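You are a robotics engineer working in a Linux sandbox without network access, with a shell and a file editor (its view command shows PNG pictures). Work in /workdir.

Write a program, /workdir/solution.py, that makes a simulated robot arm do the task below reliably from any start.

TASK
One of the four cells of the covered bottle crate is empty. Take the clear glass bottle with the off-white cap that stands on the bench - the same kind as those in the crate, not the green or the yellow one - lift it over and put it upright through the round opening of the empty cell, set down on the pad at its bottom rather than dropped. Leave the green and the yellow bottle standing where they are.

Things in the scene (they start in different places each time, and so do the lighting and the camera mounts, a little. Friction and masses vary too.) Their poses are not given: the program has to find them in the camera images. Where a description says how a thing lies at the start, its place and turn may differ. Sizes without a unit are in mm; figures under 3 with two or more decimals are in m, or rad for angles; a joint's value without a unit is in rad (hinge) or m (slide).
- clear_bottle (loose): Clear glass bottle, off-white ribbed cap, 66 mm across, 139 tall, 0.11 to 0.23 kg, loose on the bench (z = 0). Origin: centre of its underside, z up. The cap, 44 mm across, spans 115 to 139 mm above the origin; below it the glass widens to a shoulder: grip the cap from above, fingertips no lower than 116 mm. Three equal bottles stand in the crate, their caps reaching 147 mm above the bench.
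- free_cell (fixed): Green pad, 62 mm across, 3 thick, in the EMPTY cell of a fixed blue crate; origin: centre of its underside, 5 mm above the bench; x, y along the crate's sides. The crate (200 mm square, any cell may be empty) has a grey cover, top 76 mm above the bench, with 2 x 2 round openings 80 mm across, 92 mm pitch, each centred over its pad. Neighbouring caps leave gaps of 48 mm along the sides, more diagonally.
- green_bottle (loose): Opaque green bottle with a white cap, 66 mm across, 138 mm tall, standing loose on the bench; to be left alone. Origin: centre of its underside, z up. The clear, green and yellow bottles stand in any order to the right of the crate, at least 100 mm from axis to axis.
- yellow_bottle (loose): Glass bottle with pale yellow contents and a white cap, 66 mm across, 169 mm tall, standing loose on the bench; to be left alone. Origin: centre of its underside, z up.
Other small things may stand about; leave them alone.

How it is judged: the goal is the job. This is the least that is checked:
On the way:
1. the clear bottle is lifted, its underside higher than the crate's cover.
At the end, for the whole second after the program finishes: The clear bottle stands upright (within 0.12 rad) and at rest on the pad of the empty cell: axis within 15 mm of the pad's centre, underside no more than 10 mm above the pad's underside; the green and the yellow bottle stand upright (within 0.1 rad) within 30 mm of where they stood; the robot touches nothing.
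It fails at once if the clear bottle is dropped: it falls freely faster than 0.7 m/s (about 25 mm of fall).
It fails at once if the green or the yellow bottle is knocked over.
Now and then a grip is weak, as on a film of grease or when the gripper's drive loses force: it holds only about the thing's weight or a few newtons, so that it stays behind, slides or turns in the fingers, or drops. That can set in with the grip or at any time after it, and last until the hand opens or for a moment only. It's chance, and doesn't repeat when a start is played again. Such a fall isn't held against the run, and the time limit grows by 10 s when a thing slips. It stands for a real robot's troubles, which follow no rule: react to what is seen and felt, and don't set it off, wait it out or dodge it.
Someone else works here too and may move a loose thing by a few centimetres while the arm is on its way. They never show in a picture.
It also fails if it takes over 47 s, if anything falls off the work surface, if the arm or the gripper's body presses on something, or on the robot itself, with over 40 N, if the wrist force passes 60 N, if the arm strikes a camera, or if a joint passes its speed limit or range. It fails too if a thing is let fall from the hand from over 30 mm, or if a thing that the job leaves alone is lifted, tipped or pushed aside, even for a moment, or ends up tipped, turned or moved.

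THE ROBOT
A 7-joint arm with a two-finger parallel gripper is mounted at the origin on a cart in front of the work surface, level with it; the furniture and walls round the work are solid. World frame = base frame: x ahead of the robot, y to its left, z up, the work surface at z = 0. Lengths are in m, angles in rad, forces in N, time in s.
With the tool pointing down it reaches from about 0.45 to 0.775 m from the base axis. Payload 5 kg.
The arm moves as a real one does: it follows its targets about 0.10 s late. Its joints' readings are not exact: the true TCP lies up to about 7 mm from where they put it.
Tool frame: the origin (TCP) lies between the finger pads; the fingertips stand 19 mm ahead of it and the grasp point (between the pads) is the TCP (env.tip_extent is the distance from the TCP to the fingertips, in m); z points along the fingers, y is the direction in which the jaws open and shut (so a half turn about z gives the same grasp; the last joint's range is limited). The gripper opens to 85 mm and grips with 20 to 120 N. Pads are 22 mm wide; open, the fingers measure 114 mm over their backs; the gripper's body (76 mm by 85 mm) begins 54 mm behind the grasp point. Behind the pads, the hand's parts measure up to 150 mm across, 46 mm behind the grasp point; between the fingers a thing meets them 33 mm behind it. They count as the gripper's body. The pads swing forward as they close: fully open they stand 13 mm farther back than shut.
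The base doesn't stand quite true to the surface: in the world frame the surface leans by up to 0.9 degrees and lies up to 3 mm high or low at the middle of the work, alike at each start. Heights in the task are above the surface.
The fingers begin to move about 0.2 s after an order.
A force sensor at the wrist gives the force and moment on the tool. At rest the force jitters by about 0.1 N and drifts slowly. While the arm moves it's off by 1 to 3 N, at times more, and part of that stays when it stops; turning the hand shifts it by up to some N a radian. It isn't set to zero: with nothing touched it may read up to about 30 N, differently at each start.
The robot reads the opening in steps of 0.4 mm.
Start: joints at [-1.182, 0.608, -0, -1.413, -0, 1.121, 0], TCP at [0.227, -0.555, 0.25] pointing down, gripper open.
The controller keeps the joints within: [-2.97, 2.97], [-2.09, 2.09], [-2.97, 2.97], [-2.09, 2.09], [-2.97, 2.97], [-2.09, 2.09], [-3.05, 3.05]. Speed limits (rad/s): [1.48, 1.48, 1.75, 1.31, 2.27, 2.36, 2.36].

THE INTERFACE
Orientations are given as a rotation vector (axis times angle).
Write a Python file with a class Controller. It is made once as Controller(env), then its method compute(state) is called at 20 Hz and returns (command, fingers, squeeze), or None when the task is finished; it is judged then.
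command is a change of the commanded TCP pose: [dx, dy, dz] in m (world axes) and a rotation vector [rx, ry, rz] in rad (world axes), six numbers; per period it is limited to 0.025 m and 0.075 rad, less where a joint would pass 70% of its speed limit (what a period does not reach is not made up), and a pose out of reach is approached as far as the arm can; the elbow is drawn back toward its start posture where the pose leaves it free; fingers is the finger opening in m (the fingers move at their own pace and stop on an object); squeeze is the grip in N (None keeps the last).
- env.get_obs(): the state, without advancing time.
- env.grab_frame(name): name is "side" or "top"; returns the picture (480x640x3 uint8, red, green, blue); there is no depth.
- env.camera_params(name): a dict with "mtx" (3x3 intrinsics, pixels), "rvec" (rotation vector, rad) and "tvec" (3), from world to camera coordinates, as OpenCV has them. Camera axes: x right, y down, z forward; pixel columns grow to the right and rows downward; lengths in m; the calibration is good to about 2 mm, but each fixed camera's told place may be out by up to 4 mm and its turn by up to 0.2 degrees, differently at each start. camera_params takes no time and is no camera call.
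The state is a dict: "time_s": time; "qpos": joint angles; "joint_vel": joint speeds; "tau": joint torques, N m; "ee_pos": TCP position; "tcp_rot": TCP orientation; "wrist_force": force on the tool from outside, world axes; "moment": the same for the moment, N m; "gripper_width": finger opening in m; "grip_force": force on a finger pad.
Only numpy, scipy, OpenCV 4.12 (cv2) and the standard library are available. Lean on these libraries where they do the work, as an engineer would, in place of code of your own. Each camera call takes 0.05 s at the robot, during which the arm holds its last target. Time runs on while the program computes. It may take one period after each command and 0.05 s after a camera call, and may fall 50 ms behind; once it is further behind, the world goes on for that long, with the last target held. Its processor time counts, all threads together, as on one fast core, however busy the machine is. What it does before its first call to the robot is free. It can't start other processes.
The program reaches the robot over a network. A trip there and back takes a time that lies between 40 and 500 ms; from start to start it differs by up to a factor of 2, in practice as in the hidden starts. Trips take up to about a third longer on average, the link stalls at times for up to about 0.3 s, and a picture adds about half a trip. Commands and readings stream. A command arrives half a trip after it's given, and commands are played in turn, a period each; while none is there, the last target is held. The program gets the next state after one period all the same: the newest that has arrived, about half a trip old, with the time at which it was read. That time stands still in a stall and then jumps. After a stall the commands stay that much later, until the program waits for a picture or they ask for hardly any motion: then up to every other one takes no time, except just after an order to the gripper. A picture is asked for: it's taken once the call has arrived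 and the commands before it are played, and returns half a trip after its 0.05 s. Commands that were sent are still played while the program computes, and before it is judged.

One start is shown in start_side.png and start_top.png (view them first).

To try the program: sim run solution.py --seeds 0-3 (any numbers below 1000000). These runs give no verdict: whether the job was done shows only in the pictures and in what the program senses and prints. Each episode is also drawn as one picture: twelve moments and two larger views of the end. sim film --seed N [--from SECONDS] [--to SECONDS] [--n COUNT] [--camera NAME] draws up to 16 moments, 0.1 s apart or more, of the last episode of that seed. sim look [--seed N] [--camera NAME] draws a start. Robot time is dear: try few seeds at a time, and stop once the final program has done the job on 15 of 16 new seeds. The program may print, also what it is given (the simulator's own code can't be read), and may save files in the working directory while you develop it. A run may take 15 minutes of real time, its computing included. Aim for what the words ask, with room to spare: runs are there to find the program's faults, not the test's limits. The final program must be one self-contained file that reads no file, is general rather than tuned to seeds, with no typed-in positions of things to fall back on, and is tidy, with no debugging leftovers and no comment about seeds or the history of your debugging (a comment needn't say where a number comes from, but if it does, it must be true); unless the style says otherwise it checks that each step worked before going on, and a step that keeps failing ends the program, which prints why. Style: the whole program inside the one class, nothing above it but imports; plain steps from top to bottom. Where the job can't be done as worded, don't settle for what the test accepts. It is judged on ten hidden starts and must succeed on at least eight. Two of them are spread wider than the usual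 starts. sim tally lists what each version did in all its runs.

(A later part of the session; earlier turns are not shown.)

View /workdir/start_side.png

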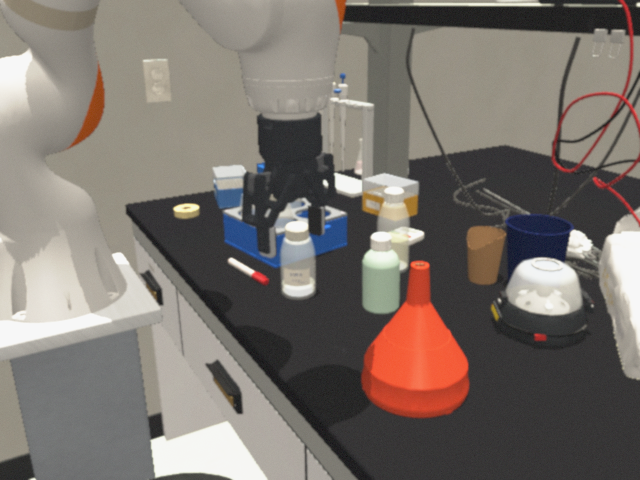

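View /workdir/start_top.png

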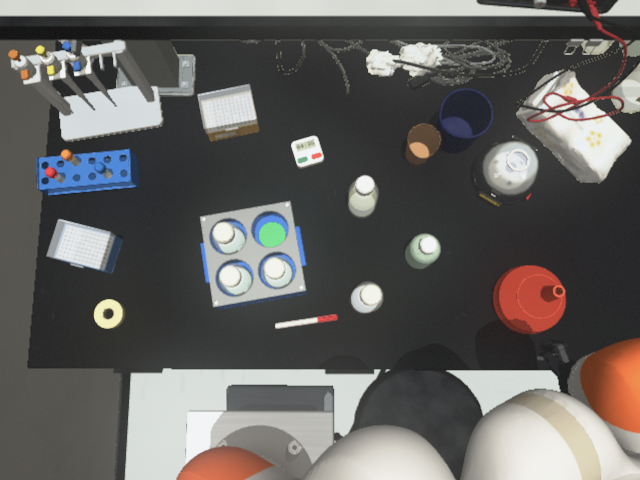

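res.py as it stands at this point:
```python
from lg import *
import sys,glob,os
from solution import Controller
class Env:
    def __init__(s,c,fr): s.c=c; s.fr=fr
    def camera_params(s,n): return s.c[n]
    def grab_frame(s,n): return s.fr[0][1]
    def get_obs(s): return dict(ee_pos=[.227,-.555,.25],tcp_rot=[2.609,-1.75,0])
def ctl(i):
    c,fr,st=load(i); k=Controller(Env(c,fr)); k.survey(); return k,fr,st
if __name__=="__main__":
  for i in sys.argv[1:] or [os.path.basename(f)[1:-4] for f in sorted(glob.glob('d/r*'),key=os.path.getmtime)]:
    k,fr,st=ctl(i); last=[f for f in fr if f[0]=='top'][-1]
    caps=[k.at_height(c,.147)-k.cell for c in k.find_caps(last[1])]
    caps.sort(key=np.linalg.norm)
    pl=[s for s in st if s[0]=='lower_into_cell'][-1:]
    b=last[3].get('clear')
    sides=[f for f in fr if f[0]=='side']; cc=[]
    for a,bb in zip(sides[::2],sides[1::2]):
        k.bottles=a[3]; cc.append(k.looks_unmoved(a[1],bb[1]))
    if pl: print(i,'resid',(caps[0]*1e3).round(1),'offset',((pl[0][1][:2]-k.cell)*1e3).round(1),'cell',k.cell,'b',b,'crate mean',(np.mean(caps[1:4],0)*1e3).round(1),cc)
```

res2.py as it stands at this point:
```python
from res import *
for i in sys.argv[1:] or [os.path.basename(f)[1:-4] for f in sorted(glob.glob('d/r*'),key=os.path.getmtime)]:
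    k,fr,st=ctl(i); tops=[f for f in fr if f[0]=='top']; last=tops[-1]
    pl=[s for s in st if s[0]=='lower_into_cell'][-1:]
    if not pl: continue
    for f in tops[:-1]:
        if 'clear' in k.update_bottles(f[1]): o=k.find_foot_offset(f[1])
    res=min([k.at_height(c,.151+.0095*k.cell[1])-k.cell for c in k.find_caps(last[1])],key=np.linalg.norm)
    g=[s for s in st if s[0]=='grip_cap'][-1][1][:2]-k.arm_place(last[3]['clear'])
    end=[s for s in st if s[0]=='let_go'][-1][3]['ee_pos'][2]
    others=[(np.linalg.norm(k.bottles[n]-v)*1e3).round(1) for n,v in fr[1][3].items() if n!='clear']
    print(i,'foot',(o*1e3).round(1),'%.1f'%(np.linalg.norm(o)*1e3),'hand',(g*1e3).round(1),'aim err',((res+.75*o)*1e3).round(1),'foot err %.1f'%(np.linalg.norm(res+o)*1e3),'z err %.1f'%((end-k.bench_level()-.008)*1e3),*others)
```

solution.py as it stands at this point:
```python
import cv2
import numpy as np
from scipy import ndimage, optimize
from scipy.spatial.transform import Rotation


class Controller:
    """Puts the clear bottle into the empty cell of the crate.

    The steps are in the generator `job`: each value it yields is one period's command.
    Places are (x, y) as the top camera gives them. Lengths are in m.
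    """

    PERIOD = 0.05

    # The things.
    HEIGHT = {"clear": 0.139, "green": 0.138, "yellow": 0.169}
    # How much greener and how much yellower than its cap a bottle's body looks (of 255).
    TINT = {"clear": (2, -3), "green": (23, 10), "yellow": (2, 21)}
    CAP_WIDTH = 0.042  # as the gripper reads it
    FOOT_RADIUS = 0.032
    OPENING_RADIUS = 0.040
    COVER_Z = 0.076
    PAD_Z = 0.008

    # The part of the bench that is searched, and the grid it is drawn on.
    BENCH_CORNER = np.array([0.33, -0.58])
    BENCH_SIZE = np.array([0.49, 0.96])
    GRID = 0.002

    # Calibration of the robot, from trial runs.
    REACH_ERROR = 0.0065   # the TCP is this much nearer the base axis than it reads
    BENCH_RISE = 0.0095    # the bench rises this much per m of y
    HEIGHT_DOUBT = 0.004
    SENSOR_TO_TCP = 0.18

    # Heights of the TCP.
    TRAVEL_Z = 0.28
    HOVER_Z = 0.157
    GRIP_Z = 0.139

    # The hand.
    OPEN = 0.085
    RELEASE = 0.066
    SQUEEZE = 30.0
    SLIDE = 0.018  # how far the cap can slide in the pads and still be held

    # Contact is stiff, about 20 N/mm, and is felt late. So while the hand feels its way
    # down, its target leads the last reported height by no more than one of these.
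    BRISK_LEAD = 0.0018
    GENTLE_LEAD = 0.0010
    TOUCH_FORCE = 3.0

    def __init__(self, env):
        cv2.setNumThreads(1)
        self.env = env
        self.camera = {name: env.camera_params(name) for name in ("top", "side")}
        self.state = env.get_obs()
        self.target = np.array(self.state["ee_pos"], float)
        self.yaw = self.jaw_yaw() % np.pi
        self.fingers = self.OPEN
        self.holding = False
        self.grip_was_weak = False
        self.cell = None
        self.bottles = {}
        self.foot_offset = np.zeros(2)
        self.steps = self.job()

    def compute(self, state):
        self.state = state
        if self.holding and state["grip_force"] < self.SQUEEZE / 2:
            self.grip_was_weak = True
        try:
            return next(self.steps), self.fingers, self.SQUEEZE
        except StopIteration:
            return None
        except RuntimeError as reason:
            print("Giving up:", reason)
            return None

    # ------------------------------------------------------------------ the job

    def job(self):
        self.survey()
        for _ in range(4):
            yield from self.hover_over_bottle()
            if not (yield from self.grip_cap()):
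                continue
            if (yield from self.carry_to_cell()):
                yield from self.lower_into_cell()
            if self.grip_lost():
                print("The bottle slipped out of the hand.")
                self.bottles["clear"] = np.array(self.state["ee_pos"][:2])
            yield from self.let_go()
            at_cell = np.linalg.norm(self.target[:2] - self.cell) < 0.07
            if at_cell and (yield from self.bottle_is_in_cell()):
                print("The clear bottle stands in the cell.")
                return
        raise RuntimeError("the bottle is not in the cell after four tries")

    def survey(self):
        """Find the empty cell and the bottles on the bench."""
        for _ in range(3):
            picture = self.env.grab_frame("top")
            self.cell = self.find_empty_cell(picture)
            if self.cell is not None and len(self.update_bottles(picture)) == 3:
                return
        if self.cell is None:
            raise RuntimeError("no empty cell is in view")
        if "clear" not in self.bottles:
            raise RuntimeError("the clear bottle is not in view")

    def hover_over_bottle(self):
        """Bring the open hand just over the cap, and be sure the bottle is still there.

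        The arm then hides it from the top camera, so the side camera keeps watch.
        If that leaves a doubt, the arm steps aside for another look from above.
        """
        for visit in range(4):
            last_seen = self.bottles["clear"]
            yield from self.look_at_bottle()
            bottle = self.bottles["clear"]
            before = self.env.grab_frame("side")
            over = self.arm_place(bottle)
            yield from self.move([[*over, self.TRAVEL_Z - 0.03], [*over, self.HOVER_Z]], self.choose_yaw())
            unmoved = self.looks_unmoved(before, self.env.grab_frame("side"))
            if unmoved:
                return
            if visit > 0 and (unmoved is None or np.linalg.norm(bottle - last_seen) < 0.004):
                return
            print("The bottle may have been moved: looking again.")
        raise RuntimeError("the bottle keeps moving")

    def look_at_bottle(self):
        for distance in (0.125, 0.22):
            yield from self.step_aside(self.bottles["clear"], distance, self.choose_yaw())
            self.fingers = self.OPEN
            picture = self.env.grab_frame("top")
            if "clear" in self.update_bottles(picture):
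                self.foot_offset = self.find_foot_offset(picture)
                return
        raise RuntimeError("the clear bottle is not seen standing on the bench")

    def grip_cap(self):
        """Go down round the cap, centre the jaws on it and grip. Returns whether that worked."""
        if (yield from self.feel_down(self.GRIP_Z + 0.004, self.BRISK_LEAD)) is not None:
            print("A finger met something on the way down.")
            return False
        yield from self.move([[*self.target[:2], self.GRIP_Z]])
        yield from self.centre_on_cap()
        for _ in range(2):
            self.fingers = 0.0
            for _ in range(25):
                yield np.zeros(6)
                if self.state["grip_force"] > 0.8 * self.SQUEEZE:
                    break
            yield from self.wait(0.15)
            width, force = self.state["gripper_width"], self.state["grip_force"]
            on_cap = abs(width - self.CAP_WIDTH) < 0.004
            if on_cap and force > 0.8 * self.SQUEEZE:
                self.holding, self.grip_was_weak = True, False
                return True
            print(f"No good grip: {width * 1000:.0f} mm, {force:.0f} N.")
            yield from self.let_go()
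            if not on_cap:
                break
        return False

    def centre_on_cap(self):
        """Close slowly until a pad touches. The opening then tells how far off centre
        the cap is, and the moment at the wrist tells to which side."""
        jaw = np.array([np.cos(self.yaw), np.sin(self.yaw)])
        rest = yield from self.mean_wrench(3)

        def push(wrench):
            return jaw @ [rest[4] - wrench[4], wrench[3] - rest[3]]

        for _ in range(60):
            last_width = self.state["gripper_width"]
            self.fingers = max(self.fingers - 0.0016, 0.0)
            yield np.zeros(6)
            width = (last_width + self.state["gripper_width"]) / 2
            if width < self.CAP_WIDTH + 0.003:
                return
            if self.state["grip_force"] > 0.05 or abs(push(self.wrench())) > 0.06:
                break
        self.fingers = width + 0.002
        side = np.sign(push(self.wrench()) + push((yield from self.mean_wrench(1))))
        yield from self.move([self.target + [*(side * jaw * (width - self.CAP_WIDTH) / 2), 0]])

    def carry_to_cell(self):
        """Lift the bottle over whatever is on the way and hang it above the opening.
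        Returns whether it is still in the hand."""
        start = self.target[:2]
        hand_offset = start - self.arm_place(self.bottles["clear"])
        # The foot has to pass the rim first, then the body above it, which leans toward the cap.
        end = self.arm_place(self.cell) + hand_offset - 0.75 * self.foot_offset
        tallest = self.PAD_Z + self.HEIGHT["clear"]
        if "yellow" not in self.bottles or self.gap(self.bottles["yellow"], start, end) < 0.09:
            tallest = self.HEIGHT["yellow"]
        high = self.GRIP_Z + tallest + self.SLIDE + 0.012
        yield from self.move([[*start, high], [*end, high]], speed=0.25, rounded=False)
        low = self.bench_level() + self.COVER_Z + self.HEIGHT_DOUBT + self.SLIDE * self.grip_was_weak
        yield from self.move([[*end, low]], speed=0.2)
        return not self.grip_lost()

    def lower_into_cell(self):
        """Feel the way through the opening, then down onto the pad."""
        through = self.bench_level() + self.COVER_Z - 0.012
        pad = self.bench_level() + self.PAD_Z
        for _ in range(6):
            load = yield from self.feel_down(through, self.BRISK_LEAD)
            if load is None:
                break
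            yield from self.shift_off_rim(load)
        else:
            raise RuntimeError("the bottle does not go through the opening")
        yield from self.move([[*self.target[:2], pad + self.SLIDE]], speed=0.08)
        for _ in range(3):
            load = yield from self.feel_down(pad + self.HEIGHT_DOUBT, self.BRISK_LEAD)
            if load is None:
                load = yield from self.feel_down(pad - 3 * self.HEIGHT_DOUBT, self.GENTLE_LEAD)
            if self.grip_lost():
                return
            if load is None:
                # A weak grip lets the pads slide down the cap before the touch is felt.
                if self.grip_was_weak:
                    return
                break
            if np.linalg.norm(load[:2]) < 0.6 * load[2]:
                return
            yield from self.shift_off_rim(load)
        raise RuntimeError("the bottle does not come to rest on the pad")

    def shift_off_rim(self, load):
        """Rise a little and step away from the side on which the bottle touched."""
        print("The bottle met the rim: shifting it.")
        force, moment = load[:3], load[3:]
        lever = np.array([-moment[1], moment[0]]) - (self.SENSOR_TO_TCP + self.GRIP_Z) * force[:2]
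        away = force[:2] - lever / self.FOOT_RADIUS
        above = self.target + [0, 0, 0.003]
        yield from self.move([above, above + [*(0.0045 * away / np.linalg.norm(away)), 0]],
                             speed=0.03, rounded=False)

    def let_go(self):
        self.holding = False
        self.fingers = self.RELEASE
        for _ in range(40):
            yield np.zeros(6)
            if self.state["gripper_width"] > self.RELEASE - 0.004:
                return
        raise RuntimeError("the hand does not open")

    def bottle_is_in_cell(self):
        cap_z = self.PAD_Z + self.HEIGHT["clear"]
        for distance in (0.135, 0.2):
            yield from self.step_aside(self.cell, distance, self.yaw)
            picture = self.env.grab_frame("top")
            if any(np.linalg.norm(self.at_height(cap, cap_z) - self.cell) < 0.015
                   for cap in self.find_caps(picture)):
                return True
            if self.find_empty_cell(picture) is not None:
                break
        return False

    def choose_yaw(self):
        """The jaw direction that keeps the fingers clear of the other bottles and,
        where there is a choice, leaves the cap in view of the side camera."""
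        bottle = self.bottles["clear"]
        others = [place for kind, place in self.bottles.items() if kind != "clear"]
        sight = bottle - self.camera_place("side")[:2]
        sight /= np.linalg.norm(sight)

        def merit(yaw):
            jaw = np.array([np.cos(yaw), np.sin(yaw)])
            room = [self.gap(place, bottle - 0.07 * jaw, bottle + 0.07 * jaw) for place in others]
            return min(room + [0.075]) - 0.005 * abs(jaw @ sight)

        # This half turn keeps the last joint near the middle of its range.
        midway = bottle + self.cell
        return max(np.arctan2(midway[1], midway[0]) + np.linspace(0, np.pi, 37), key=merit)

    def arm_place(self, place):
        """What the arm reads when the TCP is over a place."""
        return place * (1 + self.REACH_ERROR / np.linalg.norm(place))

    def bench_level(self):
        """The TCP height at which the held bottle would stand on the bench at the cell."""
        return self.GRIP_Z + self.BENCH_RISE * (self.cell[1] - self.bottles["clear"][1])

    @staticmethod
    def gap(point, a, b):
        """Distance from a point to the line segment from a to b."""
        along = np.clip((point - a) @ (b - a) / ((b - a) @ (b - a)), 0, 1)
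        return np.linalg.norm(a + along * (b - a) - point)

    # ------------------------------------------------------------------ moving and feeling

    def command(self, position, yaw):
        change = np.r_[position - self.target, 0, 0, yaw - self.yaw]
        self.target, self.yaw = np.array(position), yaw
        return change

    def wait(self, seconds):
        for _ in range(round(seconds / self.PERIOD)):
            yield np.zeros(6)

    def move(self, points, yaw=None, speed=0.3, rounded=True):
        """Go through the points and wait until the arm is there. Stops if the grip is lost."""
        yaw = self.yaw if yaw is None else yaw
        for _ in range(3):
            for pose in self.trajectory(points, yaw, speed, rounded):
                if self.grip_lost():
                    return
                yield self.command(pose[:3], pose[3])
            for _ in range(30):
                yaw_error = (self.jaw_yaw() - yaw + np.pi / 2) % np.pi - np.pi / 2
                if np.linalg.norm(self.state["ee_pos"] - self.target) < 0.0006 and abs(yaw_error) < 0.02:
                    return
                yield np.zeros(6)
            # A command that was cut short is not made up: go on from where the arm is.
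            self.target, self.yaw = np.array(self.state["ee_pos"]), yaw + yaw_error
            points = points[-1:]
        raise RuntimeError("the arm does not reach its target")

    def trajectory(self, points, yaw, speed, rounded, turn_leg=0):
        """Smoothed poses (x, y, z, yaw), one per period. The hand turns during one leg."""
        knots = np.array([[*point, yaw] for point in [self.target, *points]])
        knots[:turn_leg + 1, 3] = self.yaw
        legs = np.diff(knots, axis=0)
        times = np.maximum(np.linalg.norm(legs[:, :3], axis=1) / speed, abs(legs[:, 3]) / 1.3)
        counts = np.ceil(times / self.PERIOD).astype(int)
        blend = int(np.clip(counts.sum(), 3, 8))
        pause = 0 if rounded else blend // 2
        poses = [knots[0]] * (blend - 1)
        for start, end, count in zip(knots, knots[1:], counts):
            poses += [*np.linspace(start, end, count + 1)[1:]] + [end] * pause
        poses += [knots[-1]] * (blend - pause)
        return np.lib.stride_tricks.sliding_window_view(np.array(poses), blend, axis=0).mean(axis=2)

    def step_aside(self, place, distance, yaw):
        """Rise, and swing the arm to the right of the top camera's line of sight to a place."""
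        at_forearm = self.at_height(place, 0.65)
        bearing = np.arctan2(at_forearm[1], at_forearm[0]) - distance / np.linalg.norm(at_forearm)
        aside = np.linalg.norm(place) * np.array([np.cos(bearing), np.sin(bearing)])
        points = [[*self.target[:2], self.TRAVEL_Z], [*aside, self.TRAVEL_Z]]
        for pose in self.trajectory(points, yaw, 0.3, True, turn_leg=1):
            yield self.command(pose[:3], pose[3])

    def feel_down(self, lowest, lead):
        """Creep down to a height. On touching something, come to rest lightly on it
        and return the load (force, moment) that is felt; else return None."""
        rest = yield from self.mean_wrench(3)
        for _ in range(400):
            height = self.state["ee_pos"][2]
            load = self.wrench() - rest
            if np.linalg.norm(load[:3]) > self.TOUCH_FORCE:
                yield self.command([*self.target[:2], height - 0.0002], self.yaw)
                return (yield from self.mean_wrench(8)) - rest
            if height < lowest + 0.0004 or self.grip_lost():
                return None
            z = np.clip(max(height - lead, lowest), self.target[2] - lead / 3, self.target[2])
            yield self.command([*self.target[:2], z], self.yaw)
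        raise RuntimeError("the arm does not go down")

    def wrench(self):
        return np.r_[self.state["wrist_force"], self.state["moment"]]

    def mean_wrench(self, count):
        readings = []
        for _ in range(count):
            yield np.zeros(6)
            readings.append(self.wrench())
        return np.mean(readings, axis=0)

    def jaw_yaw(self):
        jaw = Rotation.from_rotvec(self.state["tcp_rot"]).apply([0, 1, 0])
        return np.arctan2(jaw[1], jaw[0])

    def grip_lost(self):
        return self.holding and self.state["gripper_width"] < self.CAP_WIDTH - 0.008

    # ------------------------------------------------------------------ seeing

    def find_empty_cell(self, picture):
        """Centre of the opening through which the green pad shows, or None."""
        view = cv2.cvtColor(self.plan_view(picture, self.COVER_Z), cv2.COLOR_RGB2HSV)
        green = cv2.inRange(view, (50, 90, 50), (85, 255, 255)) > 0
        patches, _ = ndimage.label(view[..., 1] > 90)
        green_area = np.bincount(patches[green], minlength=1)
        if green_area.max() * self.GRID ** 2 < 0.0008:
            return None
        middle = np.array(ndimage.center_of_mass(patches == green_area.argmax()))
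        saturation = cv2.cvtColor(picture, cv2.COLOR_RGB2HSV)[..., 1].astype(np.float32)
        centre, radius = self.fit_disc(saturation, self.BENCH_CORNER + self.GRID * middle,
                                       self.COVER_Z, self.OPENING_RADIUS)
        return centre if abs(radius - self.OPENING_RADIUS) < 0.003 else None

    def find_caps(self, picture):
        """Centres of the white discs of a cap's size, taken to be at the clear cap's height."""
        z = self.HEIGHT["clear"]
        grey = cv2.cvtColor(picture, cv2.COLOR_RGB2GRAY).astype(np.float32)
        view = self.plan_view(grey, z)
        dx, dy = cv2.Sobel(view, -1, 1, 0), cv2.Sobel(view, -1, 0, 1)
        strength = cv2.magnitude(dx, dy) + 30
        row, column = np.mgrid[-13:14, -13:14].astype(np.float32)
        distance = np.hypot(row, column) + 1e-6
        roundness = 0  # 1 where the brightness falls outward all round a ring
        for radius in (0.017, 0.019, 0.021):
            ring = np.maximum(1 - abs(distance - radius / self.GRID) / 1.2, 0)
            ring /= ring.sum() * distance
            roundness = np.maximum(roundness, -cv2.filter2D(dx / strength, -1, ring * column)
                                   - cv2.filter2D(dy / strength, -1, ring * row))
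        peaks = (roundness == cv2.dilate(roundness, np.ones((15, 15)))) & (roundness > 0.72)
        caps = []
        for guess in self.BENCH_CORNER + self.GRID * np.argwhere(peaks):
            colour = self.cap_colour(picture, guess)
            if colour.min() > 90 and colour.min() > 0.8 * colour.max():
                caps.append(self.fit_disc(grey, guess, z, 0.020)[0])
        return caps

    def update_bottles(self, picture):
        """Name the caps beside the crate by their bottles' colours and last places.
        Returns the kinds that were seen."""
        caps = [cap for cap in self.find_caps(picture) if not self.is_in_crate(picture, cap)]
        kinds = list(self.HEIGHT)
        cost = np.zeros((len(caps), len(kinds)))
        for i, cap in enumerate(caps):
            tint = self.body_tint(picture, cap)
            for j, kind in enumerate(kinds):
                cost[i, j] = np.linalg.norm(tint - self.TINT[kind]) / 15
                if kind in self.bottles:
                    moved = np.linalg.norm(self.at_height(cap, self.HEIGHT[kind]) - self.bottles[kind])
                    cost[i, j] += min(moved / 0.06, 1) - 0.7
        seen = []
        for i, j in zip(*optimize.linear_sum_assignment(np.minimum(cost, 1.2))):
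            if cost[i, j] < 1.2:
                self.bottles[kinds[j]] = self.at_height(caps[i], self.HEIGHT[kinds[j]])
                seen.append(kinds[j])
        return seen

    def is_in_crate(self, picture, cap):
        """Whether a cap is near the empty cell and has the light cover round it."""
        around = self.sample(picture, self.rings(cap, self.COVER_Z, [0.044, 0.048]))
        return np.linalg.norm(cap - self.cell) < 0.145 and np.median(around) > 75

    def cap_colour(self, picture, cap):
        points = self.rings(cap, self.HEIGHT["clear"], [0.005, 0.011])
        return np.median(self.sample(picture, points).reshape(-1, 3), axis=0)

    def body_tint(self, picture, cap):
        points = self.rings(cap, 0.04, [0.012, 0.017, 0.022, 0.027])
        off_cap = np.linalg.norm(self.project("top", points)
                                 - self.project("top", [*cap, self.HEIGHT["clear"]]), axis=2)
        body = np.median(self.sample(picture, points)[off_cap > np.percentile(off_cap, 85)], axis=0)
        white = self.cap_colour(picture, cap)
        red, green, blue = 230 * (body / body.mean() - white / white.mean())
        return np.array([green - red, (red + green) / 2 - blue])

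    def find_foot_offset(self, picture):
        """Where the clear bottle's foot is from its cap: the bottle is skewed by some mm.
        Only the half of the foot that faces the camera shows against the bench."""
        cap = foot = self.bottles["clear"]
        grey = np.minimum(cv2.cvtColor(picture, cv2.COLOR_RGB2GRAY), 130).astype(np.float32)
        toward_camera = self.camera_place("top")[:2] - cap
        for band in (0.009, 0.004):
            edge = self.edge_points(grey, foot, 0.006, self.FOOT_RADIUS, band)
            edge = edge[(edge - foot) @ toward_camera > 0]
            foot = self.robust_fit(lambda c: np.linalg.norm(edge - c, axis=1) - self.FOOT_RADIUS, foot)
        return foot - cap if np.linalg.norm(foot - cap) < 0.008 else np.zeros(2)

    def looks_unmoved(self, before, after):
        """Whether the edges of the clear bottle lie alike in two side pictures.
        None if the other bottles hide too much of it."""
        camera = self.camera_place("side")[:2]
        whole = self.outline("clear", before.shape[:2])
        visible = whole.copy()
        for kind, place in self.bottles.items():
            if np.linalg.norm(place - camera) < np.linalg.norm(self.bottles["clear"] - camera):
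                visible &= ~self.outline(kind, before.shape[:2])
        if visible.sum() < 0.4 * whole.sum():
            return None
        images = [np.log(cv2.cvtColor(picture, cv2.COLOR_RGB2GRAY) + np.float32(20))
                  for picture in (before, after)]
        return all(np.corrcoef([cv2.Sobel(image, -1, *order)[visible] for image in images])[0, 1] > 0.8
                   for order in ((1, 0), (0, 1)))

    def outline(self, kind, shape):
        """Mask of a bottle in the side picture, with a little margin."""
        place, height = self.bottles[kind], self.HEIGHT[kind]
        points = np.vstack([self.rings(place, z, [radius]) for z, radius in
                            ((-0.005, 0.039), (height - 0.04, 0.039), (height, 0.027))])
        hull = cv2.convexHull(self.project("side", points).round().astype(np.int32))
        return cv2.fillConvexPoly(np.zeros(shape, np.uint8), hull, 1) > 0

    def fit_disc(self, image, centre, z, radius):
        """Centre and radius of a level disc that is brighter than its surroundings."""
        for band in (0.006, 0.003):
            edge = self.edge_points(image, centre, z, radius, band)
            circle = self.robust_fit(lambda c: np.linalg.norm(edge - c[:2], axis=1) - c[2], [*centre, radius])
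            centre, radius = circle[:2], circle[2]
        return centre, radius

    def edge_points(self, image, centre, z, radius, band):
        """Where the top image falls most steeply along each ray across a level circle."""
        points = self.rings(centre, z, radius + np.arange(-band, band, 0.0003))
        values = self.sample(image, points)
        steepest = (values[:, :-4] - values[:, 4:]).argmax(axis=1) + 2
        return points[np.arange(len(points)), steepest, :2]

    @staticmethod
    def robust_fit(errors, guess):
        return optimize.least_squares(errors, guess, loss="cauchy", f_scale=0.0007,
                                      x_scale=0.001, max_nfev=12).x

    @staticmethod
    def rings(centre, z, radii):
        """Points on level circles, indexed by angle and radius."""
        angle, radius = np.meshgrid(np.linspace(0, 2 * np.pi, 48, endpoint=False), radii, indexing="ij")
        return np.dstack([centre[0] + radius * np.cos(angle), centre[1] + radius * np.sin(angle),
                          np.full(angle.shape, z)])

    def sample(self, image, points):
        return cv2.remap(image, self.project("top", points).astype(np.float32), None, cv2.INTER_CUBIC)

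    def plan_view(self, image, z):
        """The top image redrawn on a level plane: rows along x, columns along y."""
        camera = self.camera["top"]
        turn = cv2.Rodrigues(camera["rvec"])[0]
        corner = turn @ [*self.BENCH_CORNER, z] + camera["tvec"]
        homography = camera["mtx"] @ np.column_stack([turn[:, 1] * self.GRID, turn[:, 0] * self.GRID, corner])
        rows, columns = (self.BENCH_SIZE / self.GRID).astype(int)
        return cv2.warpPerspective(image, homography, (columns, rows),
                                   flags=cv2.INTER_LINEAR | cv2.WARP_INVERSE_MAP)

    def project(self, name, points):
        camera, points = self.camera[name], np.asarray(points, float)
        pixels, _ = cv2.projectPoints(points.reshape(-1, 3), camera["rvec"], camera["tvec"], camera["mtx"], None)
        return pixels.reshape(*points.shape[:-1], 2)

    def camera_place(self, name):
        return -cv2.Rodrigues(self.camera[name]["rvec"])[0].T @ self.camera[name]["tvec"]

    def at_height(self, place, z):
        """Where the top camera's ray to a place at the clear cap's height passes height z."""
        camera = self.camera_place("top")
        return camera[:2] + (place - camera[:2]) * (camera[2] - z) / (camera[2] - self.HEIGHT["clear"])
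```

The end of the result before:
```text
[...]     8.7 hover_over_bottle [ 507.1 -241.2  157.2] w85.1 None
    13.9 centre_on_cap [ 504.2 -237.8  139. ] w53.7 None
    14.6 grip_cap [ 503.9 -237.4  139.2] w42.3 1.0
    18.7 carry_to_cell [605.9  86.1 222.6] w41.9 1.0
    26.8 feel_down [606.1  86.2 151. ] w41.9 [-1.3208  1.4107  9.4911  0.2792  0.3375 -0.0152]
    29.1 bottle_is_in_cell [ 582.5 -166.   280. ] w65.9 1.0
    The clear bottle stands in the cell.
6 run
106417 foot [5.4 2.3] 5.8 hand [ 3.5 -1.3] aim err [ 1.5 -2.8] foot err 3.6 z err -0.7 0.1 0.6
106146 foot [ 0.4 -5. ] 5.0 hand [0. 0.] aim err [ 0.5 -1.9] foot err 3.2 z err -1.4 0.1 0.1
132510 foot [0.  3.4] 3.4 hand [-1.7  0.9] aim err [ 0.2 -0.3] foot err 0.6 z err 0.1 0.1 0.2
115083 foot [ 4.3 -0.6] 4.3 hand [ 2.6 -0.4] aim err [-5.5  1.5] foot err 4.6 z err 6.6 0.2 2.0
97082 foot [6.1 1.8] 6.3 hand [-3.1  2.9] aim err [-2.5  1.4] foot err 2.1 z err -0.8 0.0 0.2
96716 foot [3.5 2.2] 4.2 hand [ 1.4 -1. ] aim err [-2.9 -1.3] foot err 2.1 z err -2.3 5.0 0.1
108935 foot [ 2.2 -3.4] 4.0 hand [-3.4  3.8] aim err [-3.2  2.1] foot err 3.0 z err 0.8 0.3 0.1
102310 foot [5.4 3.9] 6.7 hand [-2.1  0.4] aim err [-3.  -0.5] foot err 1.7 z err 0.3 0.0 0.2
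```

```bash
cd /workdir; python3 - <<'E'
from res import *
c,fr,st=load(115083); show(st,11.6,17,3); show(st,23.3,24.5,2)
k,fr,st=ctl(96716)
for f in fr:
    if f[0]=='top': s=k.update_bottles(f[1]); print(f[2],s,k.bottles)
T=[f for f in fr if f[0]=='top']
cv2.imwrite('m.png',np.hstack([cv2.resize(f[1][130:330,280:500,::-1],None,fx=2.5,fy=2.5) for f in T]))
ks=[ctl(os.path.basename(f)[1:-4]) for f in glob.glob('d/r*')]+[ctl('/../../old/r'+os.path.basename(f)[1:-4]) for f in []]
for f in glob.glob('d/s*'):
    d=pickle.load(open(f,'rb')); fr=[('top',d['top'])]; k=Controller(Env({n:d[n+'_p'] for n in('top','side')},fr)); k.survey(); ks.append((k,fr,0))
for R in (.032,.0315,.031,.0305):
    o=[]
    for k,fr,_ in ks: k.FOOT_RADIUS=R; o.append(k.find_foot_offset(fr[0][1])*1e3)
    n=np.linalg.norm(o,axis=1); print(R,n.mean(),n.std(),np.mean(o,0))
E
```

View /workdir/m.png

```text
grip_cap 11.60 [ 515.8 -248.7  139. ] 139.0 [-2.6  3.1 -2.4] [-0.05 -0.02  0.02] 0.0 47.8 0.0
grip_cap 11.74 [ 515.9 -248.8  139.3] 139.0 [-4.5  3.7  7. ] [0.12 0.49 0.04] 0.0 41.9 29.1
carry_to 11.89 [ 515.9 -248.8  139.3] 143.4 [-4.6  3.7  7.2] [0.12 0.48 0.05] 0.0 41.9 29.1
carry_to 12.03 [ 515.9 -248.8  139.3] 161.1 [-4.6  3.7  7.2] [0.12 0.47 0.06] 0.0 41.9 29.1
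carry_to 12.20 [ 515.7 -248.7  142.3] 192.1 [-2.6  3.  -5.1] [-0.03 -0.02  0.01] 0.0 41.9 30.3
carry_to 12.35 [ 515.7 -248.7  157.6] 227.5 [-2.9  2.8 -4.6] [-0.04 -0.02  0.03] 0.0 41.9 30.3
carry_to 12.48 [ 515.8 -248.7  182.2] 262.9 [-3.   2.2 -4.2] [-0.02 -0.01  0.02] 0.0 41.9 30.3
carry_to 12.62 [ 515.9 -248.8  215. ] 293.9 [-3.1  2.7 -4. ] [-0.04 -0.02  0.02] 0.0 41.9 30.3
carry_to 12.78 [ 515.9 -248.8  252.3] 311.6 [-2.   3.6 -4.5] [-0.03 -0.01  0.02] 0.0 41.9 30.3
carry_to 12.94 [ 516.  -248.8  286.8] 316.0 [-4.7  2.7 -3.4] [-0.02  0.28  0.02] 0.0 41.6 34.0
carry_to 13.08 [ 516.2 -248.1  306.9] 316.0 [-4.   1.3 -2.1] [-0.11  0.    0.02] 0.0 41.6 32.1
carry_to 13.24 [ 519.3 -237.7  315.4] 316.0 [-4.4  1.9 -1.9] [-0.13  0.02  0.02] 0.0 41.6 32.1
carry_to 13.39 [ 523.4 -224.2  315.9] 316.0 [-3.8 -0.4 -3.5] [-0.3   0.05  0.02] 0.0 41.6 32.1
carry_to 13.54 [ 532.1 -196.1  316. ] 316.0 [-3.3  1.8 -2.9] [-0.05 -0.03  0.02] 0.0 41.6 32.0
carry_to 13.70 [ 543.6 -158.9  316. ] 316.0 [-3.7  3.  -3. ] [-0.04 -0.02  0.02] 0.0 41.6 32.0
carry_to 13.84 [ 553.9 -125.4  316. ] 316.0 [-2.5  2.6 -3.3] [-0.04 -0.03  0.01] 0.0 41.6 32.0
carry_to 13.99 [564.8 -90.  316. ] 316.0 [-1.8  3.2 -2.8] [-0.04 -0.03  0.03] 0.0 41.6 32.0
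carry_to 14.15 [576.3 -52.6 316. ] 316.0 [-3.8  2.6 -5. ] [-0.05 -0.02  0.01] 0.0 41.6 32.0
carry_to 14.30 [587.2 -17.2 316. ] 316.0 [-2.5  3.9 -3.7] [-0.03 -0.03  0.03] 0.0 41.6 32.0
carry_to 14.44 [597.5  16.3 315.9] 316.0 [-3.5  3.9 -3.6] [-0.03 -0.01  0.03] 0.0 41.6 32.1
carry_to 14.59 [608.4  51.8 316. ] 316.0 [-2.   3.3 -3.1] [-0.03 -0.04  0.02] 0.0 41.6 32.1
carry_to 14.75 [619.9  89.2 316. ] 316.0 [-3.3  4.6 -4.6] [-0.02 -0.02  0.02] 0.0 41.6 32.1
carry_to 14.89 [630.2 122.7 316. ] 316.0 [-2.8  4.4 -3.7] [-0.04 -0.02  0.03] 0.0 41.6 32.1
carry_to 15.03 [639.4 152.8 316. ] 316.0 [-2.3  4.2 -3.7] [ 0.05 -0.04  0.03] 0.0 41.6 32.0
carry_to 15.18 [646.8 177.7 316. ] 316.0 [-2.9  4.3 -3.8] [ 0.06 -0.06  0.02] 0.0 41.6 32.0
carry_to 15.34 [649.8 187.7 315.8] 316.0 [-2.4  4.5 -3.9] [ 0.03 -0.03  0.03] 0.0 41.6 32.0
carry_to 15.49 [650.1 188.4 315.9] 309.0 [-2.7  3.1 -3.7] [-0.03 -0.02  0.02] 0.0 41.6 32.0
carry_to 15.64 [650.2 188.5 315.9] 291.6 [-2.6  3.  -3.7] [-0.01 -0.03  0.03] 0.0 41.6 32.0
carry_to 15.80 [650.2 188.5 314. ] 264.9 [-2.6  2.9 -2.2] [-0.   -0.03  0.02] 0.0 41.6 32.0
carry_to 15.93 [650.3 188.5 305.7] 240.5 [-2.5  2.6 -2.7] [-0.02 -0.03  0.02] 0.0 41.6 32.0
carry_to 16.09 [650.3 188.5 283.4] 226.6 [-2.8  4.3 -3.2] [-0.02 -0.02  0.02] 0.0 41.6 32.0
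carry_to 16.24 [650.2 188.5 256.5] 223.1 [-1.4  1.8 -5.2] [-0.03 -0.03  0.02] 0.0 41.6 32.0
carry_to 16.39 [650.1 188.4 235.6] 223.1 [-1.8  4.1 -4.3] [-0.02 -0.04  0.02] 0.0 41.6 32.0
carry_to 16.54 [650.1 188.4 224.9] 223.1 [-2.8  2.4 -4.6] [-0.03 -0.03  0.03] 0.0 41.6 32.0
feel_dow 16.70 [650.1 188.4 223.1] 223.1 [-2.7  3.2 -3.6] [-0.03 -0.03  0.03] 0.0 41.6 32.0
feel_dow 16.84 [650.2 188.4 223.1] 221.9 [-2.7  3.2 -3.5] [-0.02 -0.03  0.02] 0.0 41.6 32.0
feel_dow 16.99 [650.2 188.4 223. ] 221.2 [-2.7  3.2 -3.5] [-0.03 -0.04  0.02] 0.0 41.6 32.0
feel_dow 23.34 [650.2 188.4 160.9] 159.1 [-2.6  3.4 -3.5] [-0.03 -0.03  0.02] 0.0 41.6 32.0
feel_dow 23.44 [650.2 188.4 160.3] 158.5 [-2.6  3.3 -3.6] [-0.02 -0.04  0.02] 0.0 41.6 32.0
feel_dow 23.55 [650.2 188.4 159.8] 158.0 [-2.6  3.3 -3.8] [-0.02 -0.03  0.02] 0.0 41.6 32.0
feel_dow 23.65 [650.2 188.4 159.3] 157.5 [-2.9  3.5 -3.6] [-0.03 -0.02  0.02] 0.0 41.6 32.0
feel_dow 23.73 [650.1 188.4 158.8] 157.0 [-2.7  3.5 -3.9] [-0.02 -0.02  0.01] 0.0 41.6 32.0
feel_dow 23.83 [650.2 188.4 158.3] 156.5 [-2.9  3.3 -3.7] [-0.02 -0.03  0.03] 0.0 41.6 32.0
feel_dow 23.94 [650.2 188.5 157.9] 157.7 [-3.8  4.   2.5] [0.12 0.23 0.02] 0.0 41.6 32.7
feel_dow 24.04 [650.3 188.6 157.7] 157.7 [-5.2  4.5 10.7] [0.28 0.66 0.03] 0.0 41.6 33.5
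feel_dow 24.14 [650.4 188.8 157.5] 157.7 [-6.9  5.2 20. ] [0.41 1.16 0.01] 0.0 41.6 34.5
feel_dow 24.24 [650.4 188.8 157.7] 157.7 [-5.7  4.4 10. ] [0.25 0.81 0.02] 0.0 41.6 33.5
feel_dow 24.35 [650.2 188.6 157.9] 157.7 [-4.1  3.8  2.6] [0.13 0.35 0.02] 0.0 41.6 32.7
let_go 24.43 [650.2 188.6 157.9] 157.7 [-4.   3.9  2.6] [0.12 0.31 0.01] 66.0 41.6 32.7
0.0 ['green', 'clear', 'yellow'] {'green': array([ 0.446, -0.182]), 'clear': array([ 0.566, -0.415]), 'yellow': array([ 0.596, -0.157])}
2.425 ['green', 'clear', 'yellow'] {'green': array([ 0.444, -0.178]), 'clear': array([ 0.568, -0.414]), 'yellow': array([ 0.596, -0.157])}
28.975 [] {'green': array([ 0.444, -0.178]), 'clear': array([ 0.568, -0.414]), 'yellow': array([ 0.596, -0.157])}
0.032 4.951102601496333 1.6255383713241993 [2.228 0.862]
0.0315 4.820692254029279 1.3783971907579602 [1.728 1.216]
0.031 4.8481216001652205 1.2411813898034307 [1.25  1.492]
0.0305 4.828536217756883 1.3396528205875256 [0.829 1.809]
```

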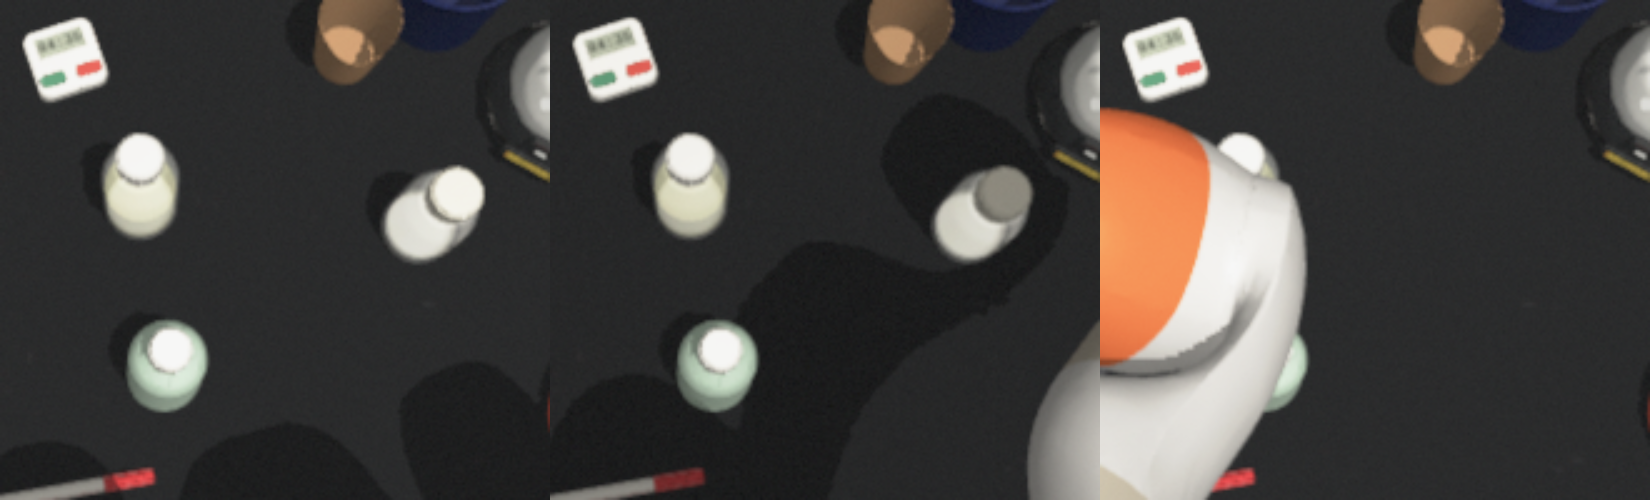

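```bash
cd /workdir; python3 - <<'E'
s=open('solution.py').read()
def R(a,b):
    global s
    assert s.count(a)==1,a
    s=s.replace(a,b)
R("FOOT_RADIUS = 0.032","FOOT_RADIUS = 0.031")
R("SLIDE = 0.018  # how far the cap can slide in the pads and still be held","SLIDE = 0.022  # allowance for the cap sliding down in the pads unnoticed")
R("        self.grip_was_weak = False\n","")
R("""        if self.holding and state["grip_force"] < self.SQUEEZE / 2:
            self.grip_was_weak = True
""","")
R("self.holding, self.grip_was_weak = True, False","self.holding = True")
R("self.SLIDE + 0.012","self.SLIDE + 0.008")
R("""        low = self.bench_level() + self.COVER_Z + self.HEIGHT_DOUBT + self.SLIDE * self.grip_was_weak
        yield from self.move([[*end, low]], speed=0.2)
""","""        yield from self.move([[*end, self.bench_level() + self.COVER_Z + self.SLIDE]], speed=0.2)
""")
R("3 * self.HEIGHT_DOUBT","2 * self.HEIGHT_DOUBT")
R("""            if self.grip_lost():
                return
            if load is None:
                # A weak grip lets the pads slide down the cap before the touch is felt.
                if self.grip_was_weak:
                    return
                break
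            if np.linalg.norm(load[:2]) < 0.6 * load[2]:
                return
""","""            # The pad pushes upward, the rim sideways. If nothing is felt this far down,
            # the grip has given way, and the look from above will tell where the bottle is.
            if load is None or np.linalg.norm(load[:2]) < 0.6 * load[2]:
                return
""")
R("""        for _ in range(4):
            yield from self.hover_over_bottle()
""","""        for attempt in range(4):
            yield from self.hover_over_bottle(first_approach=attempt == 0)
""")
R("def hover_over_bottle(self):","def hover_over_bottle(self, first_approach):")
R("""        If that leaves a doubt, the arm steps aside for another look from above.
""","""        If that shows a change, or is blocked on the first approach, the arm steps
        aside for another look from above.
""")
R("""            if unmoved:
                return
            if visit > 0 and (unmoved is None or np.linalg.norm(bottle - last_seen) < 0.004):
                return
""","""            if unmoved is None:
                unmoved = visit > 0 or not first_approach
            seen_there_twice = visit > 0 and np.linalg.norm(bottle - last_seen) < 0.004
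            if unmoved or seen_there_twice:
                return
""")
R("(0.125, 0.22)","(0.125, 0.2, 0.3)")
R("(0.135, 0.2)","(0.135, 0.25)")
R("colour.min() > 90","colour.min() > 70")
open('solution.py','w').write(s)
E
cat solution.py dbg_tail.py > inj.py; cat >> inj.py <<'E'
_c=Controller.carry_to_cell
def _inj(s):
    a=s.id%7*0.9; m=(0.010,0.014)[s.id%2]; print("inject",m,np.cos(a).round(2),np.sin(a).round(2))
    s.foot_offset=s.foot_offset-m/0.75*np.array([np.cos(a),np.sin(a)])
    return (yield from _c(s))
Controller.carry_to_cell=_inj
E
mv d/r* old/; sim run inj.py --seeds 17-20 | grep -v "drawn\|printed:"; python3 res2.py
```

```text
seed 17: ran (37.18 s, 0.23 s of it while the program computed)
  peaks (forces smoothed over 0.04 s; joint_speed as a share of its limit): {'wrist_N': 22.21, 'joint_speed': 0.38}
    id 99855
    4.4 hover_over_bottle [ 499.7 -200.2  157.4] w85.1 None
    10.9 centre_on_cap [ 500.8 -201.6  139. ] w47.8 None
    11.6 grip_cap [ 501.1 -201.9  139.2] w41.9 1.0
    inject 0.014 1.0 0.0
    15.4 carry_to_cell [611.   17.5 239.3] w41.9 1.0
    20.7 feel_down [611.1  17.5 218.1] w41.9 [-3.2299 -1.2112 14.7946 -0.133   0.7732  0.0309]
    The bottle met the rim: shifting it.
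    23.2 feel_down [607.7  14.7 216.3] w41.9 [-2.7971  0.8623 13.9583  0.1771  0.6224 -0.0194]
    The bottle met the rim: shifting it.
    33.2 feel_down [603.4  16.1 150.1] w41.9 [-1.7847 -0.7187 11.9909 -0.0166  0.5406  0.0221]
    35.4 bottle_is_in_cell [ 551.2 -196.1  280. ] w65.9 1.0
    The clear bottle stands in the cell.
seed 18: ran (40.43 s, 0.36 s of it while the program computed)
  peaks (forces smoothed over 0.04 s; joint_speed as a share of its limit): {'wrist_N': 23.64, 'joint_speed': 0.44}; upsets: ['clear_bottle was moved 35 mm at 4.2 s']
    id 95643
    The bottle may have been moved: looking again.
    8.4 hover_over_bottle [ 451.4 -267.9  157.4] w85.1 None
    13.5 centre_on_cap [ 450.  -267.1  139. ] w48.2 None
    14.1 grip_cap [ 449.8 -267.   139.2] w41.6 1.0
    inject 0.014 -0.23 0.97
    18.6 carry_to_cell [440.7 169.9 241.3] w41.6 1.0
    23.2 feel_down [440.9 169.9 219. ] w41.6 [-0.3413 -1.7085 14.1095 -0.3395  0.3517  0.0444]
    The bottle met the rim: shifting it.
    25.6 feel_down [443.9 166.5 217.6] w41.6 [ 0.6412 -1.4477  6.3512 -0.3713 -0.0851  0.0119]
    The bottle met the rim: shifting it.
    27.9 feel_down [447.1 163.4 215.7] w41.6 [-1.6661 -2.1523 10.3155 -0.4344  0.5116  0.0162]
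    The bottle met the rim: shifting it.
    36.4 feel_down [446.2 159.  151. ] w41.6 [-0.501  -1.7057 16.2367 -0.338   0.4607  0.0218]
    38.8 bottle_is_in_cell [ 449.7 -115.1  280. ] w65.9 1.0
    The clear bottle stands in the cell.
seed 19: ran (36.43 s, 0.24 s of it while the program computed)
  peaks (forces smoothed over 0.04 s; joint_speed as a share of its limit): {'wrist_N': 27.58, 'joint_speed': 0.4}
    id 104483
    4.8 hover_over_bottle [ 589.2 -293.   157.2] w85.1 None
    9.7 centre_on_cap [ 589.3 -293.1  139. ] w43.5 None
    9.9 grip_cap [ 589.4 -293.1  139.2] w42.3 1.0
    inject 0.014 0.62 0.78
    14.8 carry_to_cell [492.9 245.1 242.3] w41.9 1.0
    20.2 feel_down [493.1 245.1 219.3] w41.9 [-1.9916 -3.0179 17.3745 -0.634   0.6953  0.0473]
    The bottle met the rim: shifting it.
    22.7 feel_down [492.9 240.5 216.9] w41.9 [-0.5372 -0.8497  0.917  -0.234   0.2037  0.0097]
    The bottle met the rim: shifting it.
    32.2 feel_down [494.  236.2 151.6] w41.9 [-2.7896e+00 -2.2946e+00  1.4890e+01 -5.0380e-01  7.3640e-01  1.0200e-02]
    34.7 bottle_is_in_cell [525.5 -48.9 280. ] w65.9 1.0
    The clear bottle stands in the cell.
seed 20: ran (44.39 s, 0.41 s of it while the program computed)
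  peaks (forces smoothed over 0.04 s; joint_speed as a share of its limit): {'wrist_N': 30.62, 'joint_speed': 0.56}; upsets: ['clear_bottle was moved 26 mm at 4.1 s']
    id 122506
    The bottle may have been moved: looking again.
    9.0 hover_over_bottle [ 499.9 -263.   157.3] w85.1 None
    15.1 centre_on_cap [ 495.2 -260.2  139. ] w56.1 None
    15.8 grip_cap [ 494.8 -260.   139.2] w42.3 1.0
    inject 0.01 0.63 -0.77
    19.9 carry_to_cell [445.2  79.  240.6] w42.3 1.0
    35.3 feel_down [445.4  79.1 149.3] w42.3 [-5.6666  0.0797 27.7994  0.2174  1.259   0.0339]
    39.0 bottle_is_in_cell [ 366.4 -252.3  280. ] w65.9 0.0
    Giving up: the clear bottle is not seen standing on the bench
4 run
99855 foot [-2.9  2.5] 3.8 hand [ 1.2 -1.7] aim err [ 4.9 -2.2] foot err 4.4 z err 0.9 0.0 0.1
104483 foot [0.4 4.2] 4.2 hand [0. 0.] aim err [ 5.4 -1.5] foot err 5.5 z err -0.5 0.2 3.5
122506 foot [2.5 4.7] 5.3 hand [-5.3  3.1] aim err [88.8  2.9] foot err 89.5 z err -0.9 0.3 0.1
95643 foot [1.3 5.2] 5.3 hand [-1.8  1.1] aim err [0.  1.4] foot err 2.8 z err -0.2 0.1 0.3
```

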